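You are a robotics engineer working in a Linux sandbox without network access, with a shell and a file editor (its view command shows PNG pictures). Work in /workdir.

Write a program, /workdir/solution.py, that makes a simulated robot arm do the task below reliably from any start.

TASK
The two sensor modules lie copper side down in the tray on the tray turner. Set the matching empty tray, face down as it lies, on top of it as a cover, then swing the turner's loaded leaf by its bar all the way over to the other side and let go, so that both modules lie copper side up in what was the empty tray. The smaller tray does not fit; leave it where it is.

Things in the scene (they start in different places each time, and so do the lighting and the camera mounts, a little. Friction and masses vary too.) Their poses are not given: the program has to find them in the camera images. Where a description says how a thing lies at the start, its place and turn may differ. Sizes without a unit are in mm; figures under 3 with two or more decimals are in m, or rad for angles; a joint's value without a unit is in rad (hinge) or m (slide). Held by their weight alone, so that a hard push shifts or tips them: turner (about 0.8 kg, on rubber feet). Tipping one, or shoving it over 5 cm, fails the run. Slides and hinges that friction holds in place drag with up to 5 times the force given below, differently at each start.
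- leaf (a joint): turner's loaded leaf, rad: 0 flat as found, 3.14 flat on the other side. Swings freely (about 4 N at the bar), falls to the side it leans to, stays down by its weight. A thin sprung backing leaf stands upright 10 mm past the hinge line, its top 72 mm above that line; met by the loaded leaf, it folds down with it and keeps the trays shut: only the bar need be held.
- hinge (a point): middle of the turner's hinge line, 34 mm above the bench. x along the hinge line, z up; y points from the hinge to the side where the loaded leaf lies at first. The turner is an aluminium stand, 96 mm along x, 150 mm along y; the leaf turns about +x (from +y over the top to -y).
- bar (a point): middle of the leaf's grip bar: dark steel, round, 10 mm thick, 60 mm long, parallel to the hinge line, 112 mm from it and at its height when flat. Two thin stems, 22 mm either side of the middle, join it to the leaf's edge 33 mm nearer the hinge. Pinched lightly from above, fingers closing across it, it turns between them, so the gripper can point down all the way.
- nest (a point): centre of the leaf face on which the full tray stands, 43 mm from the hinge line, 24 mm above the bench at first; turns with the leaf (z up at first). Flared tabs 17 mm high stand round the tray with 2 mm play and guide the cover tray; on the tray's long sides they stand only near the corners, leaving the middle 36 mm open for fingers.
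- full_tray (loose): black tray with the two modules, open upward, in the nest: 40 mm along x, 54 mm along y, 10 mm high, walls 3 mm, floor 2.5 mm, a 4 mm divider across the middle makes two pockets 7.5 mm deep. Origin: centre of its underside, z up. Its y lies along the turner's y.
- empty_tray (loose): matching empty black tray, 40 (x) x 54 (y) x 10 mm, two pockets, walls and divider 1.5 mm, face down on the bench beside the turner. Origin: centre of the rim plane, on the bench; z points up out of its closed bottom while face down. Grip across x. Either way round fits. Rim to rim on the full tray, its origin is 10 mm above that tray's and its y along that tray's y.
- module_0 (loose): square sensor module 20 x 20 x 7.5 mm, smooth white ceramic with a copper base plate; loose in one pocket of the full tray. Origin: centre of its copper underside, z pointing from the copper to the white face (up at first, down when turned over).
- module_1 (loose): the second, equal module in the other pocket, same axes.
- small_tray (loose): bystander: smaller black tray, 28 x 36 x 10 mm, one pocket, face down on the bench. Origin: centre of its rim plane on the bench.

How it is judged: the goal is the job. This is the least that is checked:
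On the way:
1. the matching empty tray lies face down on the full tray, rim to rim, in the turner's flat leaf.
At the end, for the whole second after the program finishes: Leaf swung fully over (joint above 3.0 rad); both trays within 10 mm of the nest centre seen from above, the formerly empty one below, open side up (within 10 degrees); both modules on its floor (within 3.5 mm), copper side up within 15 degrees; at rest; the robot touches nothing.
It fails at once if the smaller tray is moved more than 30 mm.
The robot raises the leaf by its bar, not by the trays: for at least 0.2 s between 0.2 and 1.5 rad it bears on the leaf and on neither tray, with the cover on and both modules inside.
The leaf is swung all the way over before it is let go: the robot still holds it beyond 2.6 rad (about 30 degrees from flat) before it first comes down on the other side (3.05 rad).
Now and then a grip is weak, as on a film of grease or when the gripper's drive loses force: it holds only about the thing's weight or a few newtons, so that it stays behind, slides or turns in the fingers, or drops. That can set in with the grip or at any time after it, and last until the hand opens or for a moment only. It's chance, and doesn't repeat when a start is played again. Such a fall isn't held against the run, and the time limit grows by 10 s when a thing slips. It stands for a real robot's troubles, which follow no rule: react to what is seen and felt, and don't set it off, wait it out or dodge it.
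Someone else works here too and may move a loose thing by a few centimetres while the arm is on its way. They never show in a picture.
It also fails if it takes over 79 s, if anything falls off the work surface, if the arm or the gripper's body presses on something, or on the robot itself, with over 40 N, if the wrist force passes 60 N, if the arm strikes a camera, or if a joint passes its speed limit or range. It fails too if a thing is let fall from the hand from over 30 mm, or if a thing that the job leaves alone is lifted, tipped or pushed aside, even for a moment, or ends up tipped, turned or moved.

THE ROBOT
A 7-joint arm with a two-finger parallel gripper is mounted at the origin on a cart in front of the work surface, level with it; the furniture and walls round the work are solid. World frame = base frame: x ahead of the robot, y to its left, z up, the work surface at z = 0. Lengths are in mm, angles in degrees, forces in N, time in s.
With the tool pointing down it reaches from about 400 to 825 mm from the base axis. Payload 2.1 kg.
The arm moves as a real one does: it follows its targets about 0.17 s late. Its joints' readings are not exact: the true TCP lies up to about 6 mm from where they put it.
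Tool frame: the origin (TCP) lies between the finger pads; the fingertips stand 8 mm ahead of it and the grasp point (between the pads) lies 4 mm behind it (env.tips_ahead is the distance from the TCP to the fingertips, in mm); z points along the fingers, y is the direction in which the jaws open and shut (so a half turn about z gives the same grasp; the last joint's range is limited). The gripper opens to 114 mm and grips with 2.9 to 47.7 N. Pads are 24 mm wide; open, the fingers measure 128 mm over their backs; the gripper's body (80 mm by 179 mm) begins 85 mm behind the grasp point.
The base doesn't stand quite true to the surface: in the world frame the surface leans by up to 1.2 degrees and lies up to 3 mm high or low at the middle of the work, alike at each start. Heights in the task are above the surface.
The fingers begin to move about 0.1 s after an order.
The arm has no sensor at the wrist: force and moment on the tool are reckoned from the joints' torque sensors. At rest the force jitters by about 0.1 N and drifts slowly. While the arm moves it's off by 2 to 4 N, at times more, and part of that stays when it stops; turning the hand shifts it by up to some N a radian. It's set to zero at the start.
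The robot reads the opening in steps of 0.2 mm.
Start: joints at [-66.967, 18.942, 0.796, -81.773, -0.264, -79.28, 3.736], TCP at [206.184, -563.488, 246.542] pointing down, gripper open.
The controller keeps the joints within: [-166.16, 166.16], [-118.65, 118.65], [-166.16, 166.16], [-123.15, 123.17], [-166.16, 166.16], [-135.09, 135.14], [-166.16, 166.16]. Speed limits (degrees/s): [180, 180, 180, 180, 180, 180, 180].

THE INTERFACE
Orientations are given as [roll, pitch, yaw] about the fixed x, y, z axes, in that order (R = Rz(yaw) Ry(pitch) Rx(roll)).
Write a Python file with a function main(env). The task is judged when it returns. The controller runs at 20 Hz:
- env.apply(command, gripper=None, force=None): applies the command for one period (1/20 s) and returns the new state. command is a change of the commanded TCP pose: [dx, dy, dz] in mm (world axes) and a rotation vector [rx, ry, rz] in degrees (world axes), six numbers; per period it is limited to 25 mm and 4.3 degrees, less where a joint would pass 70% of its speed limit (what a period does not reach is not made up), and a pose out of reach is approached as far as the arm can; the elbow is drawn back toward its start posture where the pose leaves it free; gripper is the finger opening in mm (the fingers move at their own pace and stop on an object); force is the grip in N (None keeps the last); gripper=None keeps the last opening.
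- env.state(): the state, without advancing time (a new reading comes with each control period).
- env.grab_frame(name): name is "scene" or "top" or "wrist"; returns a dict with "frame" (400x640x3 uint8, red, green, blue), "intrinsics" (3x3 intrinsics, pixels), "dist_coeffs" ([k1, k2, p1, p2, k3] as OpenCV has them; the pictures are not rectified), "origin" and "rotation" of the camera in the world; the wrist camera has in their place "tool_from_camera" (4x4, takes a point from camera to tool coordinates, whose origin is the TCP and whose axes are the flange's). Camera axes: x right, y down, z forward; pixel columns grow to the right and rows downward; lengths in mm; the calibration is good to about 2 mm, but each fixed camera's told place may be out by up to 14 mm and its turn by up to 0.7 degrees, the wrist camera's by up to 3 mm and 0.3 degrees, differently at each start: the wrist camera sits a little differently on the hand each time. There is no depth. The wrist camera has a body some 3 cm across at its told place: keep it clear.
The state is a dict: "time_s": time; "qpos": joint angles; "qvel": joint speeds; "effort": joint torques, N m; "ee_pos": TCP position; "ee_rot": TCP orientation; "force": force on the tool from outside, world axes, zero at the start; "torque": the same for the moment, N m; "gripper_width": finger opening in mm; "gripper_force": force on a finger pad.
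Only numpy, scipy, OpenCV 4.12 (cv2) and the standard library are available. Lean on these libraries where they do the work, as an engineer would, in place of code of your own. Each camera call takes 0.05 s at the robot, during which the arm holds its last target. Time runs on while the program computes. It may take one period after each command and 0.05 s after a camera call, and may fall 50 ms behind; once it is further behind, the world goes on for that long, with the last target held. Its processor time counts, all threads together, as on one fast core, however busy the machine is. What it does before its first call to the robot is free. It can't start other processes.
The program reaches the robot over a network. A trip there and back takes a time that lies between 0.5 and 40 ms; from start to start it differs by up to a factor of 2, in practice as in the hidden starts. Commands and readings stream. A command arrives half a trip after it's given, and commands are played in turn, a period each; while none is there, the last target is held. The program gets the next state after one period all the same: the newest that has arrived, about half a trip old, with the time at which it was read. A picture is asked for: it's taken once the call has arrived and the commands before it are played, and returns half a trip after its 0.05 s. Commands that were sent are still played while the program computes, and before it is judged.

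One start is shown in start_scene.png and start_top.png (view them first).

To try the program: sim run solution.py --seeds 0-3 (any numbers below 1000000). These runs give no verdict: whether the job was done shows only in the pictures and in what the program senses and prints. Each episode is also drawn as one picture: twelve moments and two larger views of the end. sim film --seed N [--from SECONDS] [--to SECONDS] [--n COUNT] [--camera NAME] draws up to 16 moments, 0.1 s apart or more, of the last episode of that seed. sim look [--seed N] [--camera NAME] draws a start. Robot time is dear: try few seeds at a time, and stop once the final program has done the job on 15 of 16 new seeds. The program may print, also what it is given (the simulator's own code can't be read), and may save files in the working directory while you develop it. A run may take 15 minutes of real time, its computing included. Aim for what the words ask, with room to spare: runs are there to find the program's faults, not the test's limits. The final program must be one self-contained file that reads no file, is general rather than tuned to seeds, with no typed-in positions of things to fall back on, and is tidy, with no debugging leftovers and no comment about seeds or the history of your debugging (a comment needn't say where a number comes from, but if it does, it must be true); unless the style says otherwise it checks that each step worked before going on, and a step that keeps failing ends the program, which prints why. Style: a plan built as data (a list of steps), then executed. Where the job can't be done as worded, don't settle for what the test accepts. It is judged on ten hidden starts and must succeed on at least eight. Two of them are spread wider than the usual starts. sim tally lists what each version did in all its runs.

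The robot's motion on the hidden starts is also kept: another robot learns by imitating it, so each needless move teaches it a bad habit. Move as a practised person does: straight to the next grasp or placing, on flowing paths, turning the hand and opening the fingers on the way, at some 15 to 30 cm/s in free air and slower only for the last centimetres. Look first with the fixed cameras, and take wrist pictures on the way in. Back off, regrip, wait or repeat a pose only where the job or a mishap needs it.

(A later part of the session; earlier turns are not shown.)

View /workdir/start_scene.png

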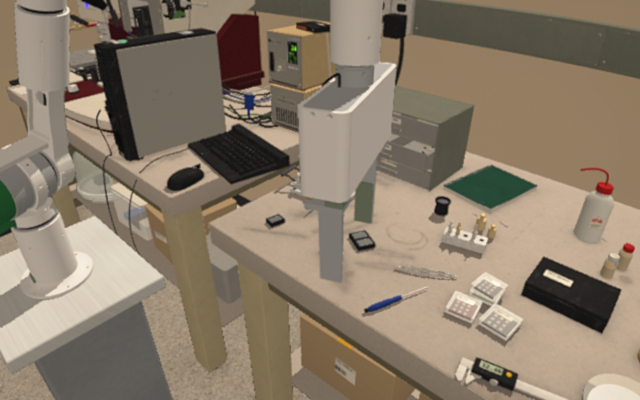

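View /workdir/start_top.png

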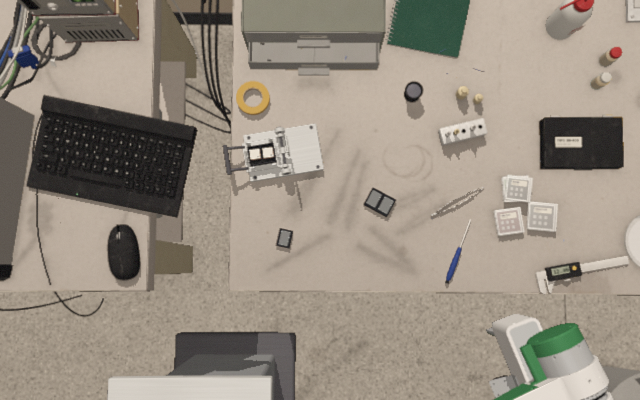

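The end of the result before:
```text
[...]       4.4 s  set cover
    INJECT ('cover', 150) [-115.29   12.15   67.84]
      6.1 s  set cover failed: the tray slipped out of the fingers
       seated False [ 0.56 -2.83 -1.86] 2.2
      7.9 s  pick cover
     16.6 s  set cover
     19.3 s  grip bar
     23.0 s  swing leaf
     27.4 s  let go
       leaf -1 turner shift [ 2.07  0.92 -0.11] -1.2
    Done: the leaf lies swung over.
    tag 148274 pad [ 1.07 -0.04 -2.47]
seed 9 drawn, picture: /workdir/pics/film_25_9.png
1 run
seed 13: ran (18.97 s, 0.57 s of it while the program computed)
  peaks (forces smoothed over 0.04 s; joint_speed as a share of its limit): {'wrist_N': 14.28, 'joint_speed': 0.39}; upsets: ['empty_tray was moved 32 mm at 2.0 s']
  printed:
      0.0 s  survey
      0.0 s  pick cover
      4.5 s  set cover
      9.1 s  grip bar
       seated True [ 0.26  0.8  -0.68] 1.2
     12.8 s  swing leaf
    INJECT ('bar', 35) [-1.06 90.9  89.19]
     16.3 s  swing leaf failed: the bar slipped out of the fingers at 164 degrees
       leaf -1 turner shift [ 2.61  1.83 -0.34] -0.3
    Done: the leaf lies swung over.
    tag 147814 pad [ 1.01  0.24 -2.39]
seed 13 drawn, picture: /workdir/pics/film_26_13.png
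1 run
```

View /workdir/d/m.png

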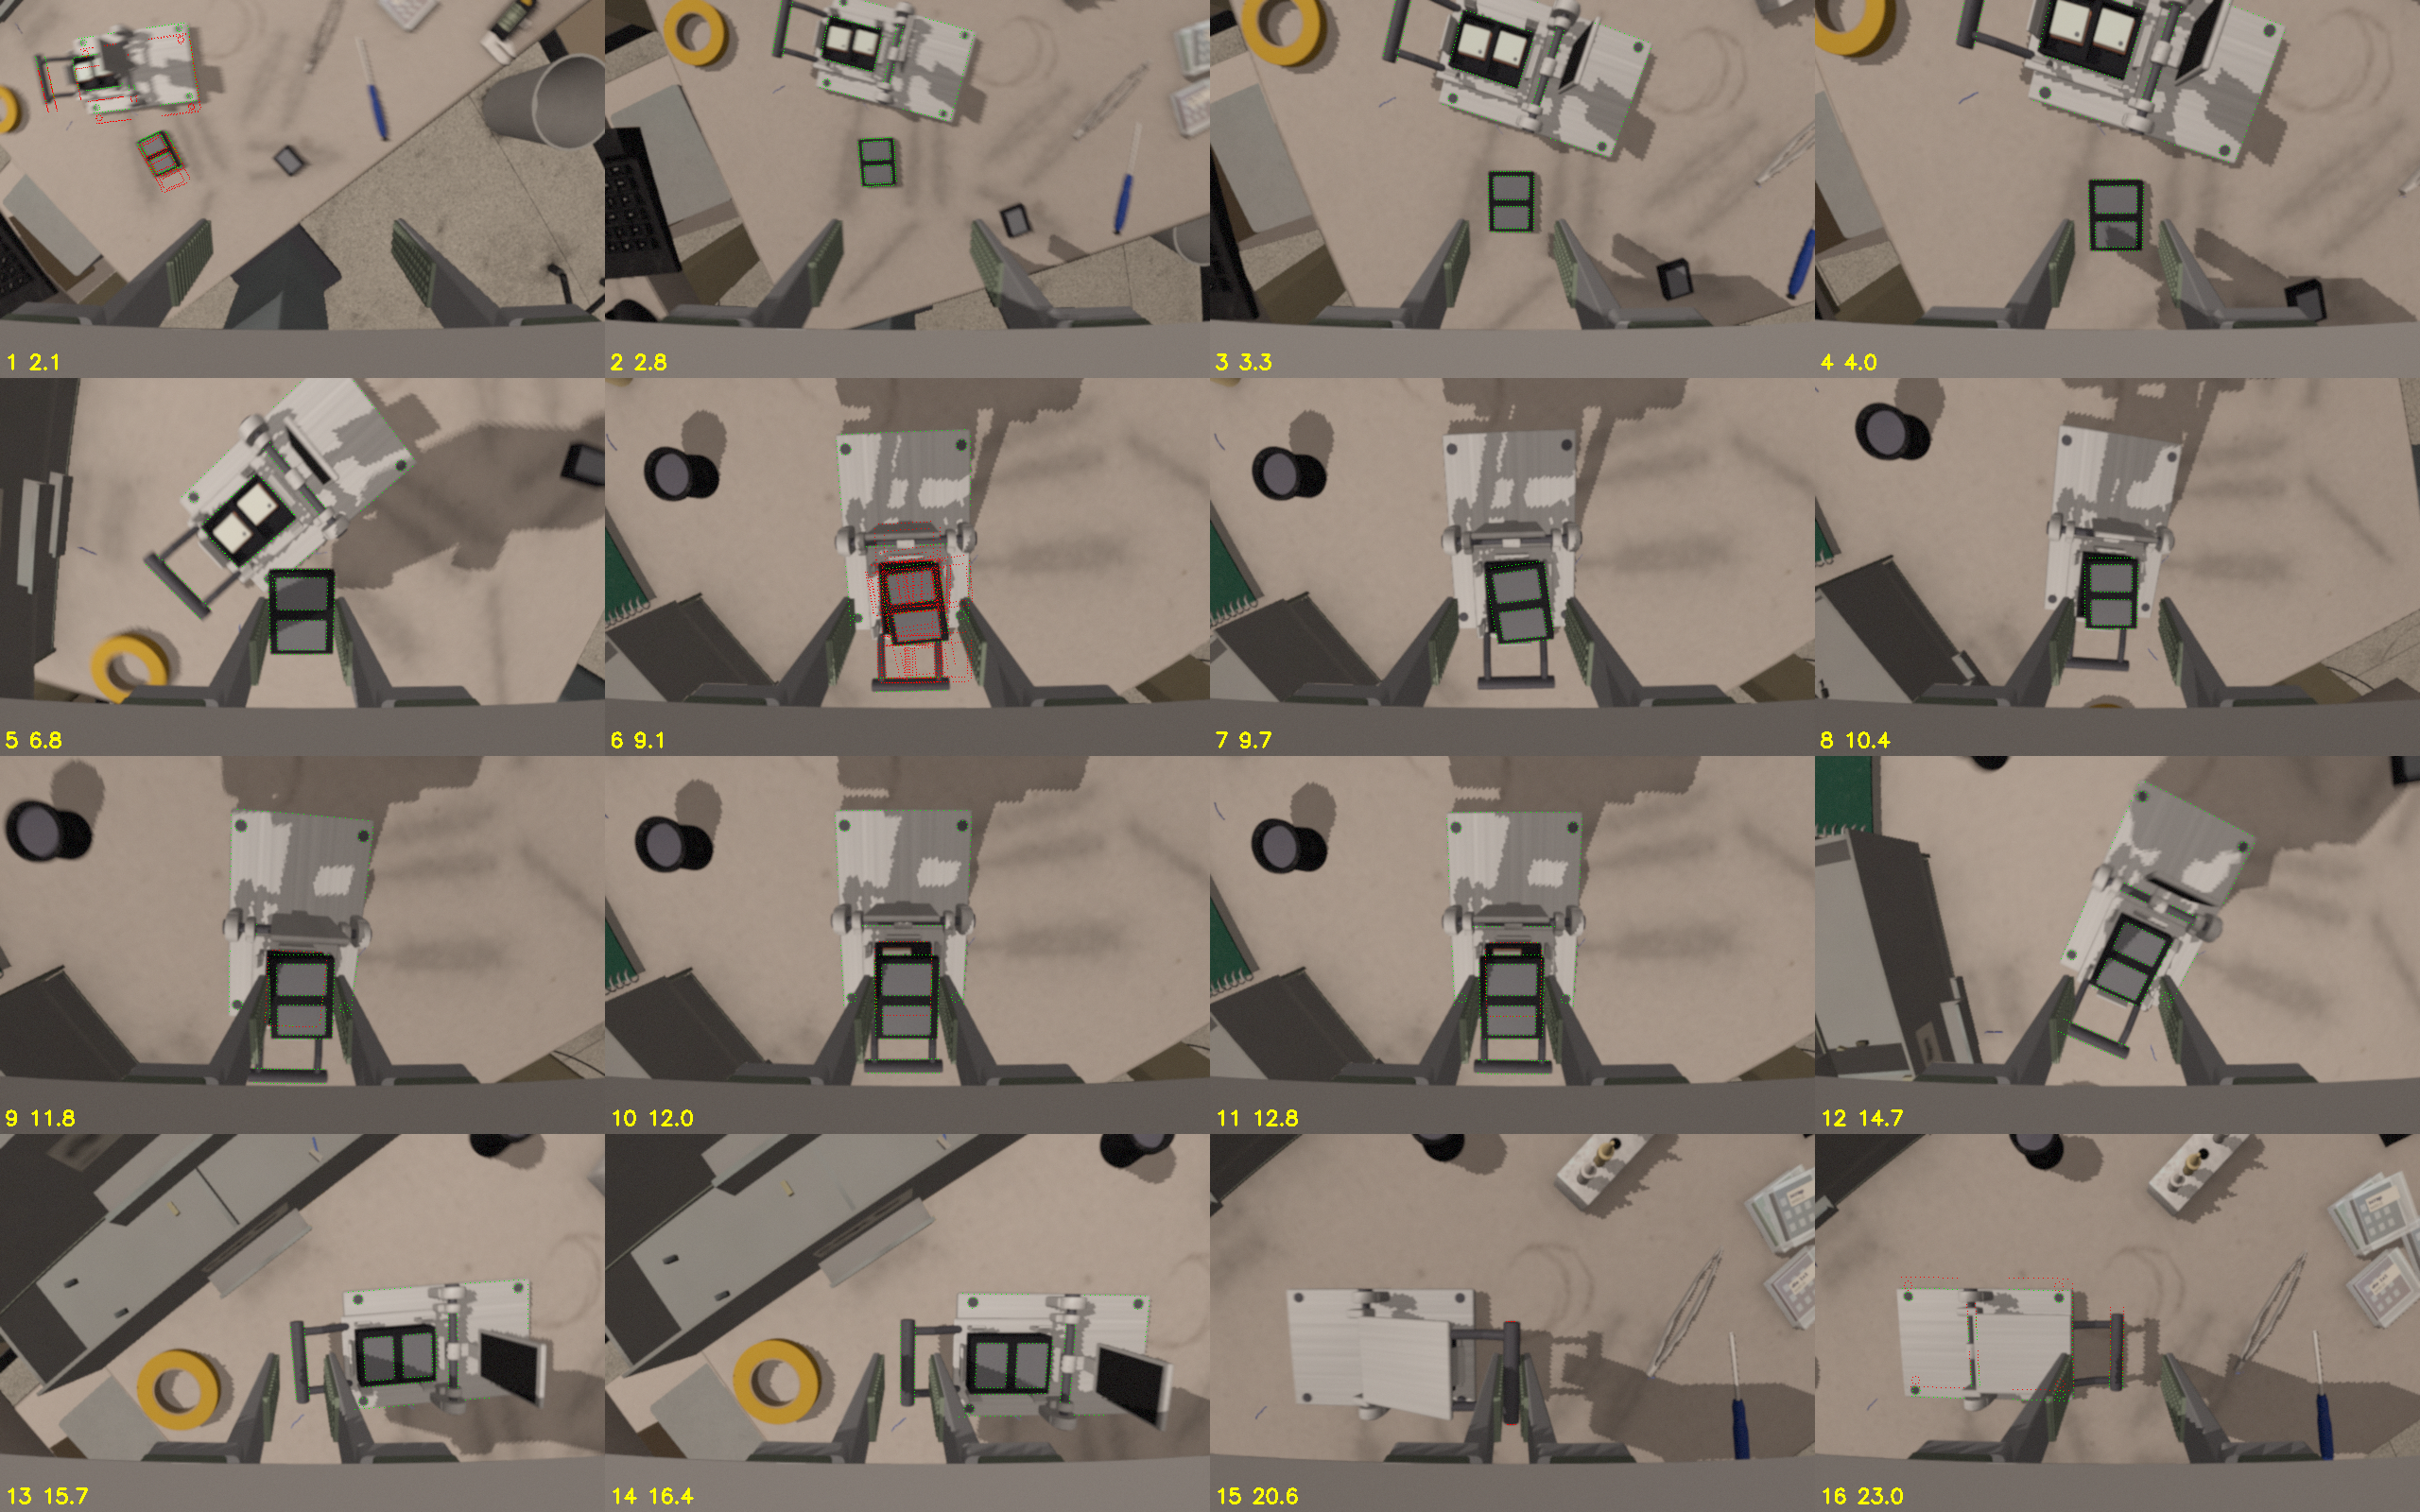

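```bash
cd /workdir; sed -n '1,62p;335,1100p' solution.py | head -c 29000; awk 'length>120{print FILENAME": "FNR}' solution.py
```

```bash
cd /workdir; sed -n '/def grasp_cover/,$p' solution.py
```

```text
"""Cover the full tray on the tray turner, then swing the loaded leaf over by its bar.

The top camera gives first places, the wrist camera refines them on the way in by
fitting edge models. The job is the list PLAN at the end of the file.
Units: mm, degrees, N, s. Frames of things lie on the surface they stand on, z up.
"""
from collections import namedtuple
from itertools import product

import cv2
import numpy as np
from scipy.spatial.transform import Rotation

cv2.setNumThreads(1)
X, Y, Z = np.eye(3)

# Turner frame: on the bench under the middle of the hinge line.
HINGE_HEIGHT = 34.0
BAR_RADIUS = 112.0
BAR_THICKNESS = 10.0
SEAT = np.array([0.0, 43.0, 34.0])      # middle of the full tray's rim
TURNER_TOP = 46.0                       # highest part but for the backing leaf
BACKING_Y, BACKING_HALF_WIDTH, BACKING_TOP = -10.0, 24.0, 106.0
TRAY_WIDTH, TRAY_LENGTH, TRAY_HEIGHT = 40.0, 54.0, 10.0
TRAY_LOOK = 0.982                       # a black tray's apparent size over its true size
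TURNER_PARTS = np.array([               # boxes standing on the bench: x from, to, y from, to, top
    (-48, 48, -75, 75, 14),             # base plate
    (-30, 30, 0, 79, 24),               # leaf
    (-50, 50, -9, 9, 44),               # hinge
    (-13, 13, 9, 14, 41), (-13, 13, 72, 77, 41),                        # tabs at the tray's ends
    *[(x, x + 5, y, y + 9, 41) for x in (-27, 22) for y in (16, 61)],   # tabs at its corners
    (-25, -19, 75, 110, 37), (19, 25, 75, 110, 37),                     # stems
    (-30, 30, 107, 117, 39),            # bar
    (-BACKING_HALF_WIDTH, BACKING_HALF_WIDTH, -14, -8, BACKING_TOP)], float)

# Hand
COVER_MARGIN, COVER_FORCE = 13.0, 12.0  # opening beyond the tray's size, and grip
COVER_TIP_HEIGHT = 3.8                  # fingertips above the cover's rim
SEATING_GAP = 0.6                       # the cover is aimed this far above the rim, as the arm overshoots
BAR_OPENING, BAR_FORCE = 28.0, 9.0
BAR_DEPTH = 18.0                        # fingertips below the bar's axis
BUMP_FORCE = 6.0
DEPTH_BIAS = 3.1                        # judged by the pads, things look this much too far; found by touch

# Swing, by the leaf's angle. The turner slides easily, so the hand carries the leaf's weight
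# on the way up and presses lightly toward the hinge where it folds the backing leaf.
SWING_TIME = 4.6
SWING_ANGLES = (0, 25, 55, 85, 105, 135, 180)
SWING_LIFT = (0, 2.0, 2.5, 0, 0, 0, 0)      # above the bar's circle, for the give of arm and pads
SWING_PUSH = (0, -1.5, -2, 2, 2, 0, 0)      # force toward the hinge
LANDING_GAP = 1.5                           # the bar is led this close to its rest
SWING_GIVE = 1.3                            # mm/s per N of error in that force

# Motion
PERIOD = 0.05
ARM_LAG = 0.17
EXPOSURE_AGE = 0.054                    # a picture is this much older than the next reading
SPEED, TURN_SPEED, ACCELERATION = 260.0, 68.0, 500.0
WRIST_RANGE = 150.0                     # of the hand's yaw, either way from the arm's bearing
NEAREST_REACH = 430.0
REACH_CENTRE, REACH_HALF_SIZE = (580.0, -150.0), (280.0, 520.0)
TRIES = 4
            pose = guess.moved(total)
        hits = np.sum(np.abs(gaps - jacobian @ step) < 0.9)
        return Fit(pose, np.linalg.inv(information), hits, visible)

    def agreement(self, pose, edges):
        """Share of the visible edge points that lie on an edge in the picture."""
        gaps, _, visible = self.find_edges(pose, edges, 2)
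        return np.sum(np.abs(gaps) < 1.5) / max(visible, len(edges) / 3)

    def edge_field(self, corner, cell, size):
        """Edge directions of the picture laid flat on the level plane through `corner`."""
        to_camera = self.camera.rot.T @ np.c_[cell * X, cell * Y, corner - self.camera.pos]
        maps = cv2.initUndistortRectifyMap(self.matrix, self.distortion, np.linalg.inv(to_camera),
                                           np.eye(3), size, cv2.CV_32FC1)
        flat = cv2.remap(np.log(cv2.GaussianBlur(self.grey, (0, 0), 0.7) + 20), *maps, cv2.INTER_LINEAR)
        clear = cv2.erode(cv2.remap(self.clear, *maps, cv2.INTER_NEAREST), None)
        field = np.dstack([cv2.Sobel(flat, -1, 1, 0), cv2.Sobel(flat, -1, 0, 1)])
        return field * (clear / (np.linalg.norm(field, axis=2) + 0.6))[..., None]

    def search(self, outline, centre, half_size, yaws, doubt, cell=2.0, candidates=4):
        """Best fit of an outline anywhere in a level window, among the given turns."""
        self.keep_moving()
        edges = outline(upright(centre, np.median(yaws)).inverse()(self.camera.pos))
        height = edges[:, 2].max()
        radius = int(np.hypot(edges[:, 0], edges[:, 1]).max() / cell) + 6
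        cells = np.ceil(np.divide(half_size, cell)).astype(int) + np.zeros(2, int)
        corner = centre + np.r_[-cell * (cells + radius), height]
        field = self.edge_field(corner, cell, tuple(2 * (cells + radius) + 1))
        eye, scores = self.camera.pos - centre, []
        for yaw in yaws:
            turn = upright((0, 0, 0), yaw)
            edges = outline(turn.inverse()(eye))
            points = turn(edges[:, :3])
            points = eye + (points - eye) * (eye[2] - height) / (eye[2] - points[:, 2:])
            column, row = np.clip(np.rint(points[:, :2] / cell).astype(int) + radius, 0, 2 * radius).T
            template = np.zeros((2 * radius + 1, 2 * radius + 1, 2), np.float32)
            np.add.at(template, (row, column), turn(edges[:, 6:])[:, :2])
            scores.append(cv2.matchTemplate(field, template, cv2.TM_CCORR))
        self.keep_moving()
        scores = np.array(scores)
        best, fits = scores.max(0), []
        for _ in range(candidates):
            row, column = np.unravel_index(best.argmax(), best.shape)
            place = centre + np.r_[cell * ((column, row) - cells), 0]
            fits.append(self.fit(outline, upright(place, yaws[scores[:, row, column].argmax()]), doubt))
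            cv2.circle(best, (int(column), int(row)), 4, 0, -1)
        return max(fits, key=lambda fit: fit.support * np.sqrt(fit.visible))


class Thing:
    """Running estimate of a thing's pose."""

    def __init__(self, pose, doubt):
        self.pose, self.doubt = pose, doubt

    def track(self, view, outline, yaw_offsets=None, window=None):
        """Refine the pose from a wrist view; given a window, search it if the thing is not there."""
        doubt = self.doubt + spread(3, 0.8, 0.2, 1.5)
        fit = view.fit(outline, self.pose, doubt)
        if window and fit.support < 0.65 and fit.visible > 60:
            other = view.search(outline, self.pose.pos, window, self.pose.yaw + yaw_offsets,
                                doubt + spread(10, 0, 0, 10), candidates=2)
            fit = max(fit, other, key=lambda fit: fit.support)
        if fit.good:
            self.pose, self.doubt = fit.pose, fit.spread
        return fit.good


# ---------------------------------------------------------------- motion
# The hand's goal is a vector [x, y, z, roll, pitch, yaw], roll and pitch zero with the
# fingers straight down. Its path is a sum of overlapping smooth strokes.

DOWN = Pose.from_rpy((0, 0, 0), (180, 0, 0))
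VERTICAL = np.array([0.0, 0.0, 1.0, 0.0, 0.0, 0.0])
RAMP = 0.4                              # share of a stroke spent speeding up, and slowing down


def ease(phase):
    """Progress from 0 to 1, the speed rising and falling along cosine ramps."""
    def covered(u):
        ramp = np.minimum(u, RAMP)
        return ((ramp - RAMP / np.pi * np.sin(np.pi * ramp / RAMP)) / 2 + u - ramp) / (1 - RAMP)
    phase = np.clip(phase, 0, 1)
    return np.where(phase < 0.5, covered(phase), 1 - covered(1 - phase))


def stroke_time(change):
    distance, angle = np.linalg.norm(change[:3]), np.linalg.norm(change[3:])
    cruise = max(distance / SPEED, angle / TURN_SPEED) / (1 - RAMP)
    return max(cruise, np.sqrt(distance / ACCELERATION / (RAMP * (1 - RAMP))), 0.35)


class Stroke(namedtuple("Stroke", "start duration shape")):
    """Adds shape(progress) to the hand's goal."""

    @classmethod
    def straight(cls, start, change, duration=None, bow=np.zeros(6)):
        return cls(start, duration or stroke_time(change),
                   lambda s: np.multiply.outer(s, change) + np.multiply.outer(4 * s * (1 - s), bow))

    @property
    def end(self):
        return self.start + self.duration

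    def at(self, time):
        return self.shape(ease((time - self.start) / self.duration))


def hand_pose(goal):
    return Pose.from_rpy(goal[:3], goal[3:]) @ DOWN


def tool_pose(state):
    return Pose.from_rpy(state["ee_pos"], state["ee_rot"])


class Arm:
    """Plays strokes, trims the servo's standing error and takes wrist pictures."""

    def __init__(self, env):
        self.env, self.tips = env, env.tips_ahead
        self.state = env.state()
        self.command = tool_pose(self.state)
        self.origin = np.r_[self.command.pos, 0, 0, self.command.yaw]
        self.strokes, self.time = [], 0.0
        self.trim, self.trimming = np.zeros(6), True
        self.opening, self.grip_force = None, None
        self.forces = [np.array(self.state["force"])]
        self.pad_fit = Fit(Pose(), spread(2.5, 2.5, 0.01, 0.01), 0, 0)

    @property
    def tool(self):
        return tool_pose(self.state)

    @property
    def width(self):
        return self.state["gripper_width"]

    @property
    def goal(self):
        return self.at(np.inf)

    @property
    def end(self):
        return max([self.time] + [stroke.end for stroke in self.strokes])

    def at(self, time):
        return self.origin + sum(stroke.at(time) for stroke in self.strokes)

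    def force(self, periods=3):
        return np.mean(self.forces[-periods:], axis=0)

    def goal_for(self, tool):
        """Goal vector of a tool pose, its yaw counted from the middle of the wrist's range."""
        roll, pitch, yaw = Rotation.from_matrix((tool @ DOWN).rot).as_euler("xyz", degrees=True)
        return np.r_[tool.pos, roll, pitch, bearing(tool.pos) + wrap(yaw - bearing(tool.pos))]

    def add(self, stroke):
        self.strokes.append(stroke)
        return stroke

    def move(self, change, duration=None, delay=0.0):
        return self.add(Stroke.straight(self.time + delay, change, duration))

    def halt(self, time):
        """Drop the rest of the path; the hand stays where the path is at the given time."""
        self.origin, self.strokes = self.at(time), []

    def brake(self):
        """Drop the rest of the path and slow down smoothly."""
        here = self.at(self.time)
        velocity = (here - self.at(self.time - PERIOD)) / PERIOD
        tail = Stroke.straight(self.time - (1 - RAMP), velocity * (1 - RAMP), 1.0)
        self.origin, self.strokes = here - tail.at(self.time), [tail]

    def fingers(self, opening, force=None):
        self.opening, self.grip_force = opening, force

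    def advance(self, state):
        self.time += min(state["time_s"] - self.state["time_s"], 3 * PERIOD)
        self.state = state

    def tick(self, lead=0.0):
        target = hand_pose(self.at(self.time + PERIOD + lead)).moved(self.trim)
        step = self.command.step_to(target)
        step /= max(1.0, np.linalg.norm(step[:3]) / 24, np.linalg.norm(step[3:]) / 4.2)
        self.command = self.command.moved(step)
        self.advance(self.env.apply(step, gripper=self.opening, force=self.grip_force))
        self.forces.append(np.array(self.state["force"]))
        if self.trimming:
            expected = self.at(self.time - ARM_LAG)
            pace = (self.at(self.time) - expected) / ARM_LAG / (60, 60, 35, 20, 20, 20)
            gain = (0.1, 0.1, 0.1, 0.05, 0.05, 0.1) / (1 + (np.abs(pace) + 0.3 * np.linalg.norm(pace)) ** 2)
            self.trim += gain * np.clip(self.tool.step_to(hand_pose(expected)), -3, 3)
        while self.strokes and self.strokes[0].end < self.time - 1.0:
            self.origin = self.origin + self.strokes.pop(0).at(np.inf)

    def run(self, until=None, watch=None):
        """Play the path up to a time (by default until the arm has arrived), calling watch each period."""
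        until = self.end + ARM_LAG if until is None else until
        while self.time < until - PERIOD / 2:
            self.tick()
            if watch:
                watch()

    def look(self):
        """A wrist view with the hand masked out, and the tool's pose when it was taken."""
        for lead in (0.02, 0.045):      # running ahead makes up for the target being held during the call
            self.tick(lead)
        before = self.state
        shot = self.env.grab_frame("wrist")
        self.advance(self.env.state())
        share = 1 - EXPOSURE_AGE / max(self.state["time_s"] - before["time_s"], EXPOSURE_AGE)
        tool = tool_pose(before).moved(share * tool_pose(before).step_to(self.tool))
        mount = np.array(shot["tool_from_camera"])
        mount = Pose(mount[:3, 3], mount[:3, :3])
        if self.width > 50 and abs(self.width - before["gripper_width"]) < 0.3:
            self.calibrate(shot, mount)
        hand = tool @ Pose(-DEPTH_BIAS * Z)
        view = View(shot, hand @ self.pad_fit.pose.inverse() @ mount, keep_moving=self.tick)
        half = self.width / 2
        for side in (-1, 1):
            tip = box_corners((-13, 13), (side * half, side * (half + 8)), [self.tips + 1])
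            root = box_corners((-14, 14), (side * half, side * (half + 22)), [-70])
            view.hide(hand(np.vstack([tip, root])))
        view.clear[338:] = 0            # the gripper's body
        return view, tool

    def calibrate(self, shot, mount):
        """Find where the camera really sits from where it sees the green finger pads."""
        red, green = np.moveaxis(shot["frame"][..., :2].astype(np.float32), 2, 0)
        not_green = cv2.GaussianBlur(np.maximum(4 * red - 3.4 * green + 30, 0), (0, 0), 0.8)
        edges = pad_outline(self.width, self.tips)
        first = self.pad_fit.hits == 0
        fit = View(shot, mount, not_green).fit(lambda eye: edges, self.pad_fit.pose, self.pad_fit.spread,
                                               (6, 3, 2, 2) if first else (2, 2))
        if fit.support > 0.85:
            self.pad_fit = fit


# ---------------------------------------------------------------- the job

class Grasp(namedtuple("Grasp", "turn offset")):
    """A grip on the cover: the hand's turn against it, and its offset along the pads."""

    @property
    def size(self):
        return TRAY_WIDTH if self.turn % 180 else TRAY_LENGTH

    def frame(self):
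        """The upright frame midway between the fingertips, in the cover's frame."""
        return upright(COVER_TIP_HEIGHT * Z, self.turn) @ Pose(self.offset * X)

    def hand_points(self):
        """Points on the open fingers' backs and round the gripper's body, in the cover's frame."""
        back = (self.size + COVER_MARGIN) / 2 + 7
        fingers = [(x, side * (y + z / 7), z) for x, side, y, z in
                   product((-12, -6, 0, 6, 12), (-1, 1), (back - 7, back), (0, 20, 35))]
        body = box_corners(np.linspace(-40, 40, 5), np.linspace(-90, 90, 10), [97])
        return self.frame()(np.vstack([fingers, body]))


PLACING_GRASPS = [Grasp(90, offset) for offset in (0, -4, 4)]
DRAGGING_GRASPS = [Grasp(turn, offset) for offset in (0, -8, 8, -16, 16) for turn in (90, 0)]
COVER_RIM = tray_outline(Z)[::3, :3] * (1, 1, 0)


# How to come in: height of the hover point, room the hand needs, how long before that point
# the descent begins, and how long it takes.
Way = namedtuple("Way", "hover radius early sinking")
TO_COVER_FROM_AFAR = Way(54, 60, 0.45, 1.2)
TO_COVER = Way(54, 40, 0.4, 1.2)
TO_SEAT = Way(22, 44, 0.2, 1.3)
TO_BAR = Way(43, 36, 0.35, 1.1)


def clearance(points, boxes):
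    """Least distance from the points to boxes standing on the bench."""
    points = points[:, None]
    beside = np.maximum(boxes[:, [0, 2]] - points[..., :2], points[..., :2] - boxes[:, [1, 3]])
    gaps = np.dstack([beside, points[..., 2] - boxes[:, 4]])
    return np.linalg.norm(np.maximum(gaps, 0), axis=2).min()


class Job:
    """What is known of the scene, and the steps that act on it."""

    def __init__(self, env):
        self.env, self.arm = env, Arm(env)
        self.turner = self.cover = None
        self.held = None                # the cover in the tool's frame
        self.picked_at = None           # the hand's goal when it gripped the cover
        self.seat = Pose(SEAT)          # the full tray's rim in the turner's frame
        self.obstacles = TURNER_PARTS
        self.turner_seen = self.cover_seen = False      # by the wrist camera

    # -- seeing

    def see_turner(self, view):
        """Track the turner with its leaf flat and the full tray uncovered."""
        seen = self.turner.track(view, turner_outline, np.arange(-3, 4, 3.0), 45)
        self.turner_seen |= seen
        return seen

    def see_cover(self, view):
        """Track the cover where it lies, and the turner too if it is in sight."""
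        expected = self.cover.pose.pos
        if expected[2] < self.turner.pose.pos[2] + 12:
            self.see_turner(view)
            view.hide(self.turner.pose(box_corners((-20, 20), (16, 70), [HINGE_HEIGHT])))
        seen = self.cover.track(view, cover_outline, np.arange(-90, 90, 12.0), 70)
        top_camera_error = self.cover.pose.pos - expected
        if not self.turner_seen and not self.cover_seen and np.linalg.norm(top_camera_error) < 25:
            self.turner.pose = Pose(top_camera_error) @ self.turner.pose
        self.cover_seen |= seen
        return seen

    def see_seat(self, view):
        fit = view.fit(full_tray_outline, self.turner.pose @ self.seat, spread(0.6, 0.2, 0.1, 0.5), (2, 2))
        if fit.hits > 0.7 * max(fit.visible, 20):
            self.seat = self.turner.pose.inverse() @ fit.pose

    def see_held_cover(self, view, tool):
        fit = view.fit(cover_outline, tool @ self.held, spread(2, 0.3, 0.4, 1), (4, 2, 2))
        if fit.support < 0.8:
            slipped = view.fit(cover_outline, tool @ self.held, spread(6, 6, 15, 3), (12, 8, 4, 2, 2))
            if slipped.support > fit.support + 0.12:
                fit = slipped
        if fit.support < 0.5:
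            raise StepFailed("the tray no longer sits in the fingers")
        self.held = tool.inverse() @ fit.pose
        if (DOWN @ self.held).tilt > 15 or abs(self.held.pos[0]) > 7:
            raise StepFailed("the tray has turned or slid too far in the fingers")
        view.hide(fit.pose(box_corners((-21, 21), (-28, 28), (0, TRAY_HEIGHT))))

    def cover_is_seated(self, view):
        seat = self.turner.pose @ self.seat
        fit = view.fit(stacked_cover_outline, seat, spread(2, 1.5, 2, 2))
        error = seat.inverse() @ fit.pose
        return (view.agreement(fit.pose, COVER_PANELS) > 0.75 and error.tilt < 3.5
                and np.hypot(*error.pos[:2]) < 3.5 and abs(error.pos[2]) < 3)

    def see_leaf(self, view):
        """The side on which the leaf lies flat: 1 as at first, -1 swung over, 0 if neither shows."""
        for side in (-1, 1):
            def outline(eye):
                return np.vstack([stand_outline(eye), bar_outline(eye, side * BAR_RADIUS)])
            fit = view.search(outline, self.turner.pose.pos, 30, self.turner.pose.yaw + np.arange(-6, 7, 3.0),
                              spread(10, 2, 0.7, 4), candidates=2)
            bar = bar_outline(fit.pose.inverse()(view.camera.pos), side * BAR_RADIUS)
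            if fit.support > 0.5 and view.agreement(fit.pose, bar) > 0.6:
                self.turner = Thing(fit.pose, fit.spread)
                return side
        return 0

    # -- choosing grasps and paths

    def room_for(self, grasp, cover):
        return clearance((self.turner.pose.inverse() @ cover)(grasp.hand_points()), self.obstacles)

    def room_to_lift(self, cover):
        """Clearance above a tray on the bench; one that lies on the turner has nothing over it."""
        cover = self.turner.pose.inverse() @ cover
        return np.inf if cover.pos[2] > 6 else clearance(cover(COVER_RIM), TURNER_PARTS)

    def choose_grasp(self):
        """A grasp from which the cover can be set down, or else one to drag it clear with."""
        cover = self.cover.pose
        liftable = self.room_to_lift(cover) > 3
        for grasp in (PLACING_GRASPS if liftable else []) + DRAGGING_GRASPS:
            if self.room_for(grasp, cover) > 2:
                return grasp, liftable and grasp in PLACING_GRASPS
        return max(PLACING_GRASPS, key=lambda grasp: self.room_for(grasp, cover)), True

    def free_spot(self, grasp):
        """The shortest drag that leaves room for a placing grasp, not going far out from the turner."""
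        cover, hinge = self.cover.pose, self.turner.pose.pos
        limit = max(np.linalg.norm(cover.pos - hinge) + 15, 130)
        for distance, angle in product((15, 30, 45, 60, 80, 100), np.radians(np.arange(0, 360, 20))):
            shift = distance * np.array([np.cos(angle), np.sin(angle), 0])
            *way, spot = [Pose(share * shift) @ cover for share in (0.2, 0.4, 0.6, 0.8, 1.0)]
            if (np.linalg.norm(spot.pos - hinge) < limit and np.hypot(*spot.pos[:2]) > NEAREST_REACH
                    and min(self.room_for(PLACING_GRASPS[0], spot), self.room_to_lift(spot)) > 7
                    and all(self.room_for(grasp, pose) > 2 for pose in way + [spot])):
                return shift
        raise StepFailed("there is no room to drag the tray clear of the turner")

    def clears_turner(self, path, radius):
        """Whether fingertips, with a load of the given radius, miss the turner along the path."""
        x, y, z = (self.turner.pose.inverse()(path[:, :3]) - self.arm.tips * Z).T
        from_backing = np.hypot(np.maximum(np.abs(x) - BACKING_HALF_WIDTH, 0), y - BACKING_Y)
        from_stand = np.hypot(np.maximum(np.abs(x) - 52, 0), np.maximum(np.abs(y - 21) - 96, 0))
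        blocked = ((from_backing < radius) & (z < BACKING_TOP + 20)
                   | (from_stand < radius) & (z < TURNER_TOP + 6) | (z < 25))
        away = np.minimum(*(np.linalg.norm(path[:, :2] - end[:2], axis=1) for end in path[[0, -1]])) > 3
        return not np.any(blocked & away)

    # -- moving

    def travel(self, goal, radius):
        """Start the quickest flowing move to the goal that clears the turner; returns its level stroke."""
        arm, now = self.arm, self.arm.time
        start = arm.goal
        change = (goal - start) * (1 - VERTICAL)
        across = np.r_[-change[1], change[0], 0, 0, 0, 0] / max(np.hypot(*change[:2]), 1)
        over = [self.turner.pose.pos[2] + arm.tips + top for top in (TURNER_TOP + 12, BACKING_TOP + 25)]
        options = []
        for top, bow in product({max(z, start[2], goal[2]) for z in over}, (0, -35, 35, -70, 70, -105, 105)):
            up, down = (top - start[2]) * VERTICAL, (goal[2] - top) * VERTICAL
            rise = Stroke.straight(now, up)
            duration = stroke_time(change + 1.5 * bow * across)
            for wait, late in product((0.3, 0.55, 0.85) if up[2] > 3 else [0], (0.25, 0.5, 0.85) if down[2] < -3 else [0]):
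                level = Stroke.straight(now + wait * rise.duration, change, duration, bow * across)
                sinking = max(stroke_time(down), duration * (0.95 - late))
                sink = Stroke.straight(max(level.end + (late - 1) * sinking, now), down, sinking)
                options.append((sink.end + 0.002 * abs(bow) + 0.01 * top, rise, level, sink))
        for _, *strokes in sorted(options, key=lambda option: option[0]):
            times = np.linspace(now, max(stroke.end for stroke in strokes), 60)
            if self.clears_turner(start + sum(stroke.at(times) for stroke in strokes), radius):
                arm.strokes += strokes
                return strokes[1]
        raise StepFailed("there is no free path past the turner")

    def approach(self, way, aim, observe, looks, watch=None):
        """Travel to a point above aim() and go down to it, steering by what observe() sees.

        Pictures are taken at the shares `looks` of the travel, just before its end and once on
        the way down. Returns whether the hand met something going down.
        """
        arm, (hover, radius, early, sinking) = self.arm, way
        level = self.travel(aim() + hover * VERTICAL, radius)
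        arrival = arm.end

        def steer(height, duration=0.0):
            change = aim() + height * VERTICAL - arm.goal
            stroke = arm.move(change, max(stroke_time(change), duration))
            return stroke, max(np.linalg.norm(change[:3]), np.linalg.norm(change[3:]))

        for share in looks:
            arm.run(level.start + share * level.duration, watch)
            observe()
            steer(hover, min(level.end - arm.time, 1.0))
        for _ in range(4):
            arm.run(max(arrival, arm.end - 0.1) - early, watch)
            seen = observe()
            stroke, correction = steer(hover)
            if seen and correction < 6:
                descent = arm.move(-hover * VERTICAL, sinking)
                arm.run(descent.start + 0.42 * descent.duration, watch)
                seen = observe()
                if seen and np.linalg.norm((aim() - arm.goal)[:3]) < 5:
                    steer(0)
                    return self.finish_descent(watch)
                arm.brake()
                stroke, _ = steer(hover)
            arrival = stroke.end + early
        raise StepFailed("the wrist camera gets no steady sight of the target")

    def finish_descent(self, watch=None):
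        """Play the rest of the way down; if the hand meets something, stop there and return True."""
        arm, free = self.arm, self.arm.force(8)[2]
        while arm.time < arm.end:
            arm.tick()
            if watch:
                watch()
            if arm.force(1)[2] - free > BUMP_FORCE:
                arm.trimming = False
                arm.halt(arm.time - ARM_LAG)
                arm.origin[2] = arm.state["ee_pos"][2] + 1
                return True
        return False

    def grip(self, thickness, force):
        arm = self.arm
        arm.fingers(0.0, force)
        for period in range(30):
            before = arm.width
            arm.tick()
            arm.trimming &= period < 2
            if period > 2 and abs(arm.width - before) < 0.5:
                break
        if abs(arm.width - thickness) > 2.5:
            raise StepFailed(f"the fingers closed to {arm.width:.1f} mm instead of {thickness:.0f} mm")

    def release(self, opening):
        arm = self.arm
        arm.fingers(opening)
        for _ in range(20):
            if arm.width > opening - 9:
                break
            arm.tick()
        arm.trimming, self.held = True, None

    def grasp_cover(self):
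        """Close the fingers on the cover; returns the grasp and whether it is one for placing."""
        arm = self.arm
        grasp, for_placing = self.choose_grasp()
        yaw = (arm.goal[5] + self.turner.pose.yaw - 90) / 2

        def aim():
            nonlocal yaw
            frame = self.cover.pose.levelled(5) @ grasp.frame()
            goals = [arm.goal_for(frame @ upright(arm.tips * Z, turn) @ DOWN) for turn in (0, 180)]
            goal = min(goals, key=lambda goal: (abs(goal[5] - bearing(goal)) > WRIST_RANGE, abs(goal[5] - yaw)))
            yaw = goal[5]
            return goal

        def observe():
            nonlocal grasp, for_placing
            view, _ = arm.look()
            seen = self.see_cover(view)
            cover = self.cover.pose
            if not for_placing or self.room_for(grasp, cover) < 2 or self.room_to_lift(cover) < 3:
                grasp, for_placing = self.choose_grasp()
            arm.fingers(grasp.size + COVER_MARGIN)
            return seen

        far = np.linalg.norm((aim() - arm.goal)[:2]) > 200
        way, looks = (TO_COVER_FROM_AFAR, (0.55, 0.8)) if far else (TO_COVER, ())
        bumped = self.approach(way, aim, observe, looks)
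        if bumped and arm.goal[2] - aim()[2] > 4:
            raise StepFailed("the fingers met something on the way down to the tray")
        self.grip(grasp.size, COVER_FORCE)
        self.held, self.picked_at = arm.tool.inverse() @ self.cover.pose, arm.goal
        return grasp, for_placing

    # -- steps

    def survey(self):
        """Find the turner and both loose trays in the top camera's picture."""
        shot = self.env.grab_frame("top")
        view = View(shot, Pose.from_rpy(shot["origin"], shot["rotation"]))
        doubt = spread(10, 20, 0.3, 10)
        fit = view.search(turner_outline, np.r_[REACH_CENTRE, 0], REACH_HALF_SIZE,
                          np.arange(-180, 180, 6.0), doubt, 4.0)
        if not fit.good:
            raise StepFailed("the top camera does not show the turner")
        self.turner = Thing(view.on_bench(fit.pose), spread(10, 5, 0.7, 2))
        view.hide(fit.pose(box_corners((-48, 48), (-75, 80), (0, HINGE_HEIGHT))))
        fit = view.search(cover_outlinesolution.py: 746
```

```text
    def grasp_cover(self):
        """Close the fingers on the cover; returns the grasp and whether it is one for placing."""
        arm = self.arm
        grasp, for_placing = self.choose_grasp()
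        yaw = (arm.goal[5] + self.turner.pose.yaw - 90) / 2

        def aim():
            nonlocal yaw
            frame = self.cover.pose.levelled(5) @ grasp.frame()
            goals = [arm.goal_for(frame @ upright(arm.tips * Z, turn) @ DOWN) for turn in (0, 180)]
            goal = min(goals, key=lambda goal: (abs(goal[5] - bearing(goal)) > WRIST_RANGE, abs(goal[5] - yaw)))
            yaw = goal[5]
            return goal

        def observe():
            nonlocal grasp, for_placing
            view, _ = arm.look()
            seen = self.see_cover(view)
            cover = self.cover.pose
            if not for_placing or self.room_for(grasp, cover) < 2 or self.room_to_lift(cover) < 3:
                grasp, for_placing = self.choose_grasp()
            arm.fingers(grasp.size + COVER_MARGIN)
            return seen

        far = np.linalg.norm((aim() - arm.goal)[:2]) > 200
        way, looks = (TO_COVER_FROM_AFAR, (0.55, 0.8)) if far else (TO_COVER, ())
        bumped = self.approach(way, aim, observe, looks)
        if bumped and arm.goal[2] - aim()[2] > 4:
            raise StepFailed("the fingers met something on the way down to the tray")
        self.grip(grasp.size, COVER_FORCE)
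        self.held, self.picked_at = arm.tool.inverse() @ self.cover.pose, arm.goal
        return grasp, for_placing

    # -- steps

    def survey(self):
        """Find the turner and both loose trays in the top camera's picture."""
        shot = self.env.grab_frame("top")
        view = View(shot, Pose.from_rpy(shot["origin"], shot["rotation"]))
        doubt = spread(10, 20, 0.3, 10)
        fit = view.search(turner_outline, np.r_[REACH_CENTRE, 0], REACH_HALF_SIZE,
                          np.arange(-180, 180, 6.0), doubt, 4.0)
        if not fit.good:
            raise StepFailed("the top camera does not show the turner")
        self.turner = Thing(view.on_bench(fit.pose), spread(10, 5, 0.7, 2))
        view.hide(fit.pose(box_corners((-48, 48), (-75, 80), (0, HINGE_HEIGHT))))
        fit = view.search(cover_outline, self.turner.pose.pos, 380, np.arange(-90, 90, 12.0), doubt)
        if not fit.good:
            raise StepFailed("the top camera does not show the matching tray")
        self.cover = Thing(view.on_bench(fit.pose), spread(10, 5, 0.7, 3))
        view.hide(fit.pose(box_corners((-22, 22), (-29, 29), (0, TRAY_HEIGHT))))
        fit = view.search(small_tray_outline, self.cover.pose.pos, 150, np.arange(-90, 90, 15.0), doubt)
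        if fit.support > 0.75:
            x, y, _ = self.turner.pose.inverse()(view.on_bench(fit.pose).pos)
            self.obstacles = np.vstack([TURNER_PARTS, (x - 25, x + 25, y - 25, y + 25, TRAY_HEIGHT)])

    def pick_cover(self):
        """Grip the cover across its width, first dragging it out if the turner is in the way."""
        arm = self.arm
        grasp, for_placing = self.grasp_cover()
        if not for_placing:
            shift = self.free_spot(grasp)
            arm.move(np.r_[shift, 0, 0, 0], 0.8 + np.linalg.norm(shift) / 120)
            arm.run()
            self.cover = Thing(arm.tool @ self.held, spread(5, 1, 0.7, 3))
            self.release(grasp.size + COVER_MARGIN)
            if not self.grasp_cover()[1]:
                raise StepFailed("the tray still lies too close to the turner")

    def set_cover(self):
        """Carry the cover to the nest and let go of it rim to rim on the full tray."""
        arm = self.arm

        def aim():
            seat = (self.turner.pose @ self.seat).levelled()
            cover = (DOWN @ self.held).levelled(4)
            seated = seat @ upright(SEATING_GAP * Z, 180 * (cover.yaw < 0))
            return arm.goal_for(seated @ cover.inverse() @ DOWN)

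        def observe():
            view, tool = arm.look()
            self.see_held_cover(view, tool)
            seen = self.see_turner(view)
            if seen:
                self.see_seat(view)
            return seen

        def check_grip():
            if abs(arm.width - TRAY_WIDTH) > 3:
                raise StepFailed("the tray slipped out of the fingers")

        arm.trimming = True
        looks = (share for share in (0.3, 0.55, 0.72) if share == 0.55 or not self.turner_seen)
        if self.approach(TO_SEAT, aim, observe, looks, check_grip) and arm.goal[2] - aim()[2] > 4:
            arm.move(12 * VERTICAL)
            arm.run(watch=check_grip)
            raise StepFailed("the tray caught on the nest")
        self.cover = Thing(self.turner.pose @ self.seat, spread(3, 3, 3, 3))
        self.release(TRAY_WIDTH + COVER_MARGIN)

    def grip_bar(self):
        """Pinch the bar, checking on the way that the cover is seated."""
        arm = self.arm
        # Far out, the hand leans back to keep its body and camera off what stands behind the turner.
        lean = np.interp(self.turner.pose.pos[0], (570, 650), (0, 12))
        seated = False

        def aim():
            bar = Pose.from_rpy(self.turner.pose((0, BAR_RADIUS, HINGE_HEIGHT)), (0, -lean, self.turner.pose.yaw))
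            return arm.goal_for(bar @ Pose((arm.tips - BAR_DEPTH) * Z) @ DOWN)

        def observe():
            nonlocal seated
            view, _ = arm.look()
            arm.fingers(BAR_OPENING)
            seen = self.turner.track(view, bare_turner_outline, np.arange(-6, 7, 3.0), 30)
            seated = self.cover_is_seated(view) or seated
            if seen and not seated:
                raise StepFailed("the cover is not seated on the full tray")
            return seen

        if self.approach(TO_BAR, aim, observe, [0.4]):
            raise StepFailed("the fingers met something on the way down to the bar")
        self.grip(BAR_THICKNESS, BAR_FORCE)

    def swing_leaf(self):
        """Lead the bar over the hinge and down to just above its rest on the other side."""
        arm, frame = self.arm, self.turner.pose.rot
        unloaded = arm.force(6)
        hand_from_bar = arm.tool.pos - self.turner.pose((0, BAR_RADIUS, HINGE_HEIGHT))
        sweep = np.pi - LANDING_GAP / BAR_RADIUS

        def arc(share):
            angle = sweep * share
            lift = np.interp(np.degrees(angle), SWING_ANGLES, SWING_LIFT)
            return np.r_[frame @ (0, BAR_RADIUS * (np.cos(angle) - 1), BAR_RADIUS * np.sin(angle) + lift), 0, 0, 0]

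        arm.move(np.r_[arm.tool.pos - arm.goal[:3], 0, 0, 0], 1.0)
        swing = arm.add(Stroke(arm.time - 0.3, SWING_TIME, arc))

        def angle_now():
            return sweep * ease((arm.time - ARM_LAG - swing.start) / swing.duration)

        def follow_bar():
            """Check the grip and, on the way down, yield sideways to the bar."""
            angle = angle_now()
            if arm.width < BAR_THICKNESS - 4:
                raise StepFailed(f"the bar slipped out of the fingers at {np.degrees(angle):.0f} degrees")
            strain = (arm.tool.pos - arm.at(arm.time - ARM_LAG)[:3]) @ frame[:, 1]
            arm.origin[:3] += 0.12 * min(np.cos(angle), 0) ** 2 * strain * frame[:, 1]

        given = 0.0
        while arm.time < swing.start + 0.75 * swing.duration:
            arm.tick()
            follow_bar()
            angle = angle_now()
            push = (arm.force(2) - unloaded) @ frame @ (0, np.cos(angle), np.sin(angle))
            excess = np.clip(push - np.interp(np.degrees(angle), SWING_ANGLES, SWING_PUSH), -8, 8)
            step = np.clip(given + SWING_GIVE * excess * np.sin(angle) * PERIOD, -8, 8) - given
            arm.origin[2] += step
            given += step

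        # The bar creeps along the pads as it turns, so its place there decides the landing height.
        view, tool = arm.look()
        bar = view.fit(held_bar_outline, Pose(tool.pos - hand_from_bar, frame),
                       spread(2, 7, 0.01, 0.01), (12, 6, 3, 2))
        if bar.hits >= 10:
            hand_from_bar = tool.pos - bar.pose.pos
        rest = self.turner.pose((0, -BAR_RADIUS, HINGE_HEIGHT + LANDING_GAP)) + hand_from_bar
        arm.move((rest[2] - arm.goal[2]) * VERTICAL, swing.end - arm.time)
        arm.run(swing.start + 0.86 * swing.duration, follow_bar)
        self.finish_descent(follow_bar)

    def let_go(self):
        """Open the fingers, rise clear and check that the leaf lies swung over."""
        arm = self.arm
        self.release(BAR_OPENING)
        arm.move(55 * VERTICAL, 0.8)
        arm.run(arm.end - 0.3)
        arm.fingers(2 * BAR_OPENING)
        arm.run()
        if self.see_leaf(arm.look()[0]) != -1:
            raise StepFailed("the leaf is not seen lying on the other side")

    # -- recoveries; each returns the name of the step to go on with

    def lookouts(self, place):
        """Wrist views of a place: from just above where the hand is, then from higher up."""
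        arm = self.arm
        arm.brake()
        self.release(arm.opening or max(arm.width + COVER_MARGIN, BAR_OPENING))
        floor = self.turner.pose.pos[2] + arm.tips
        arm.move(max(floor + TURNER_TOP + 14 - arm.goal[2], 0) * VERTICAL)
        arm.run(arm.end - 0.2)
        arm.fingers(TRAY_LENGTH + COVER_MARGIN)
        arm.run()
        yield arm.look()[0]
        for height, back in ((BACKING_TOP + 30, 30), (220, 70)):
            goal = arm.goal * (1, 1, 1, 0, 0, 1)
            goal[:3] = upright((*place[:2], floor + height), goal[5])(-back * X)
            self.travel(goal, 45)
            arm.run()
            yield arm.look()[0]

    def put_back(self):
        """Lower a badly held cover where it was picked up, rather than drop it."""
        arm = self.arm
        arm.move(30 * VERTICAL)
        arm.run(arm.end)
        self.travel(self.picked_at + 85 * VERTICAL, 50)
        arm.run(arm.end)
        arm.move(-85 * VERTICAL, 2.5)
        self.finish_descent()

    def find_cover(self):
        """After a mishap with the cover: it may be in the hand, on the bench or on the turner."""
        arm = self.arm
        if self.held and arm.width > TRAY_WIDTH - 2:
            arm.brake()
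            arm.run()
        if self.held and abs(arm.width - TRAY_WIDTH) < 2:
            try:
                self.see_held_cover(*arm.look())
                return "set cover"
            except StepFailed:
                self.put_back()
        place = (arm.tool @ self.held if self.held else self.cover.pose).pos
        for view in self.lookouts(place):
            self.turner.track(view, bare_turner_outline)
            if self.cover_is_seated(view):
                return "grip bar"
            fits = [view.search(cover_outline, np.r_[place[:2], self.turner.pose.pos[2] + height], 130,
                                np.arange(-90, 90, 12.0), doubt)
                    for height, doubt in ((0, spread(10, 1, 0.7, 10)), (15, spread(10, 10, 15, 10)),
                                          (38, spread(10, 10, 15, 10)))]
            fits = [fit for fit in fits if fit.good and view.agreement(fit.pose, COVER_PANELS) > 0.75]
            if fits:
                fit = fits[0] if fits[0].support > 0.85 else max(fits, key=lambda fit: fit.support)
                self.cover = Thing(fit.pose, fit.spread)
                return "pick cover"
        raise StepFailed("the matching tray is nowhere to be seen lying face down")

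    def find_leaf(self):
        """After a mishap with the bar: the leaf has fallen to one side or the other."""
        for view in self.lookouts(self.turner.pose.pos):
            side = self.see_leaf(view)
            if side == -1:
                return None
            if side == 1:
                return "grip bar" if self.cover_is_seated(view) else self.find_cover()
        raise StepFailed("the leaf is not seen lying flat on either side")


Step = namedtuple("Step", "name action recovery")

PLAN = [
    Step("survey", Job.survey, lambda job: "survey"),
    Step("pick cover", Job.pick_cover, Job.find_cover),
    Step("set cover", Job.set_cover, Job.find_cover),
    Step("grip bar", Job.grip_bar, Job.find_leaf),
    Step("swing leaf", Job.swing_leaf, Job.find_leaf),
    Step("let go", Job.let_go, Job.find_leaf),
]


def execute(plan, job):
    """Run the steps in turn; after a failure, go on with the step that its recovery names."""
    names = [step.name for step in plan] + [None]
    failures = dict.fromkeys(names, 0)
    index = 0
    while index < len(plan):
        step = plan[index]
        print(f"{job.arm.state['time_s']:5.1f} s  {step.name}")
        try:
            step.action(job)
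            index += 1
        except StepFailed as failure:
            print(f"{job.arm.state['time_s']:5.1f} s  {step.name} failed: {failure}")
            failures[step.name] += 1
            if failures[step.name] >= TRIES:
                raise StepFailed(f"'{step.name}' failed {TRIES} times, last because {failure}")
            index = names.index(step.recovery(job))


def main(env):
    job = Job(env)
    try:
        execute(PLAN, job)
        print("Done: the leaf lies swung over.")
    except StepFailed as failure:
        job.arm.brake()
        job.arm.run()
        print(f"Giving up: {failure}.")
```

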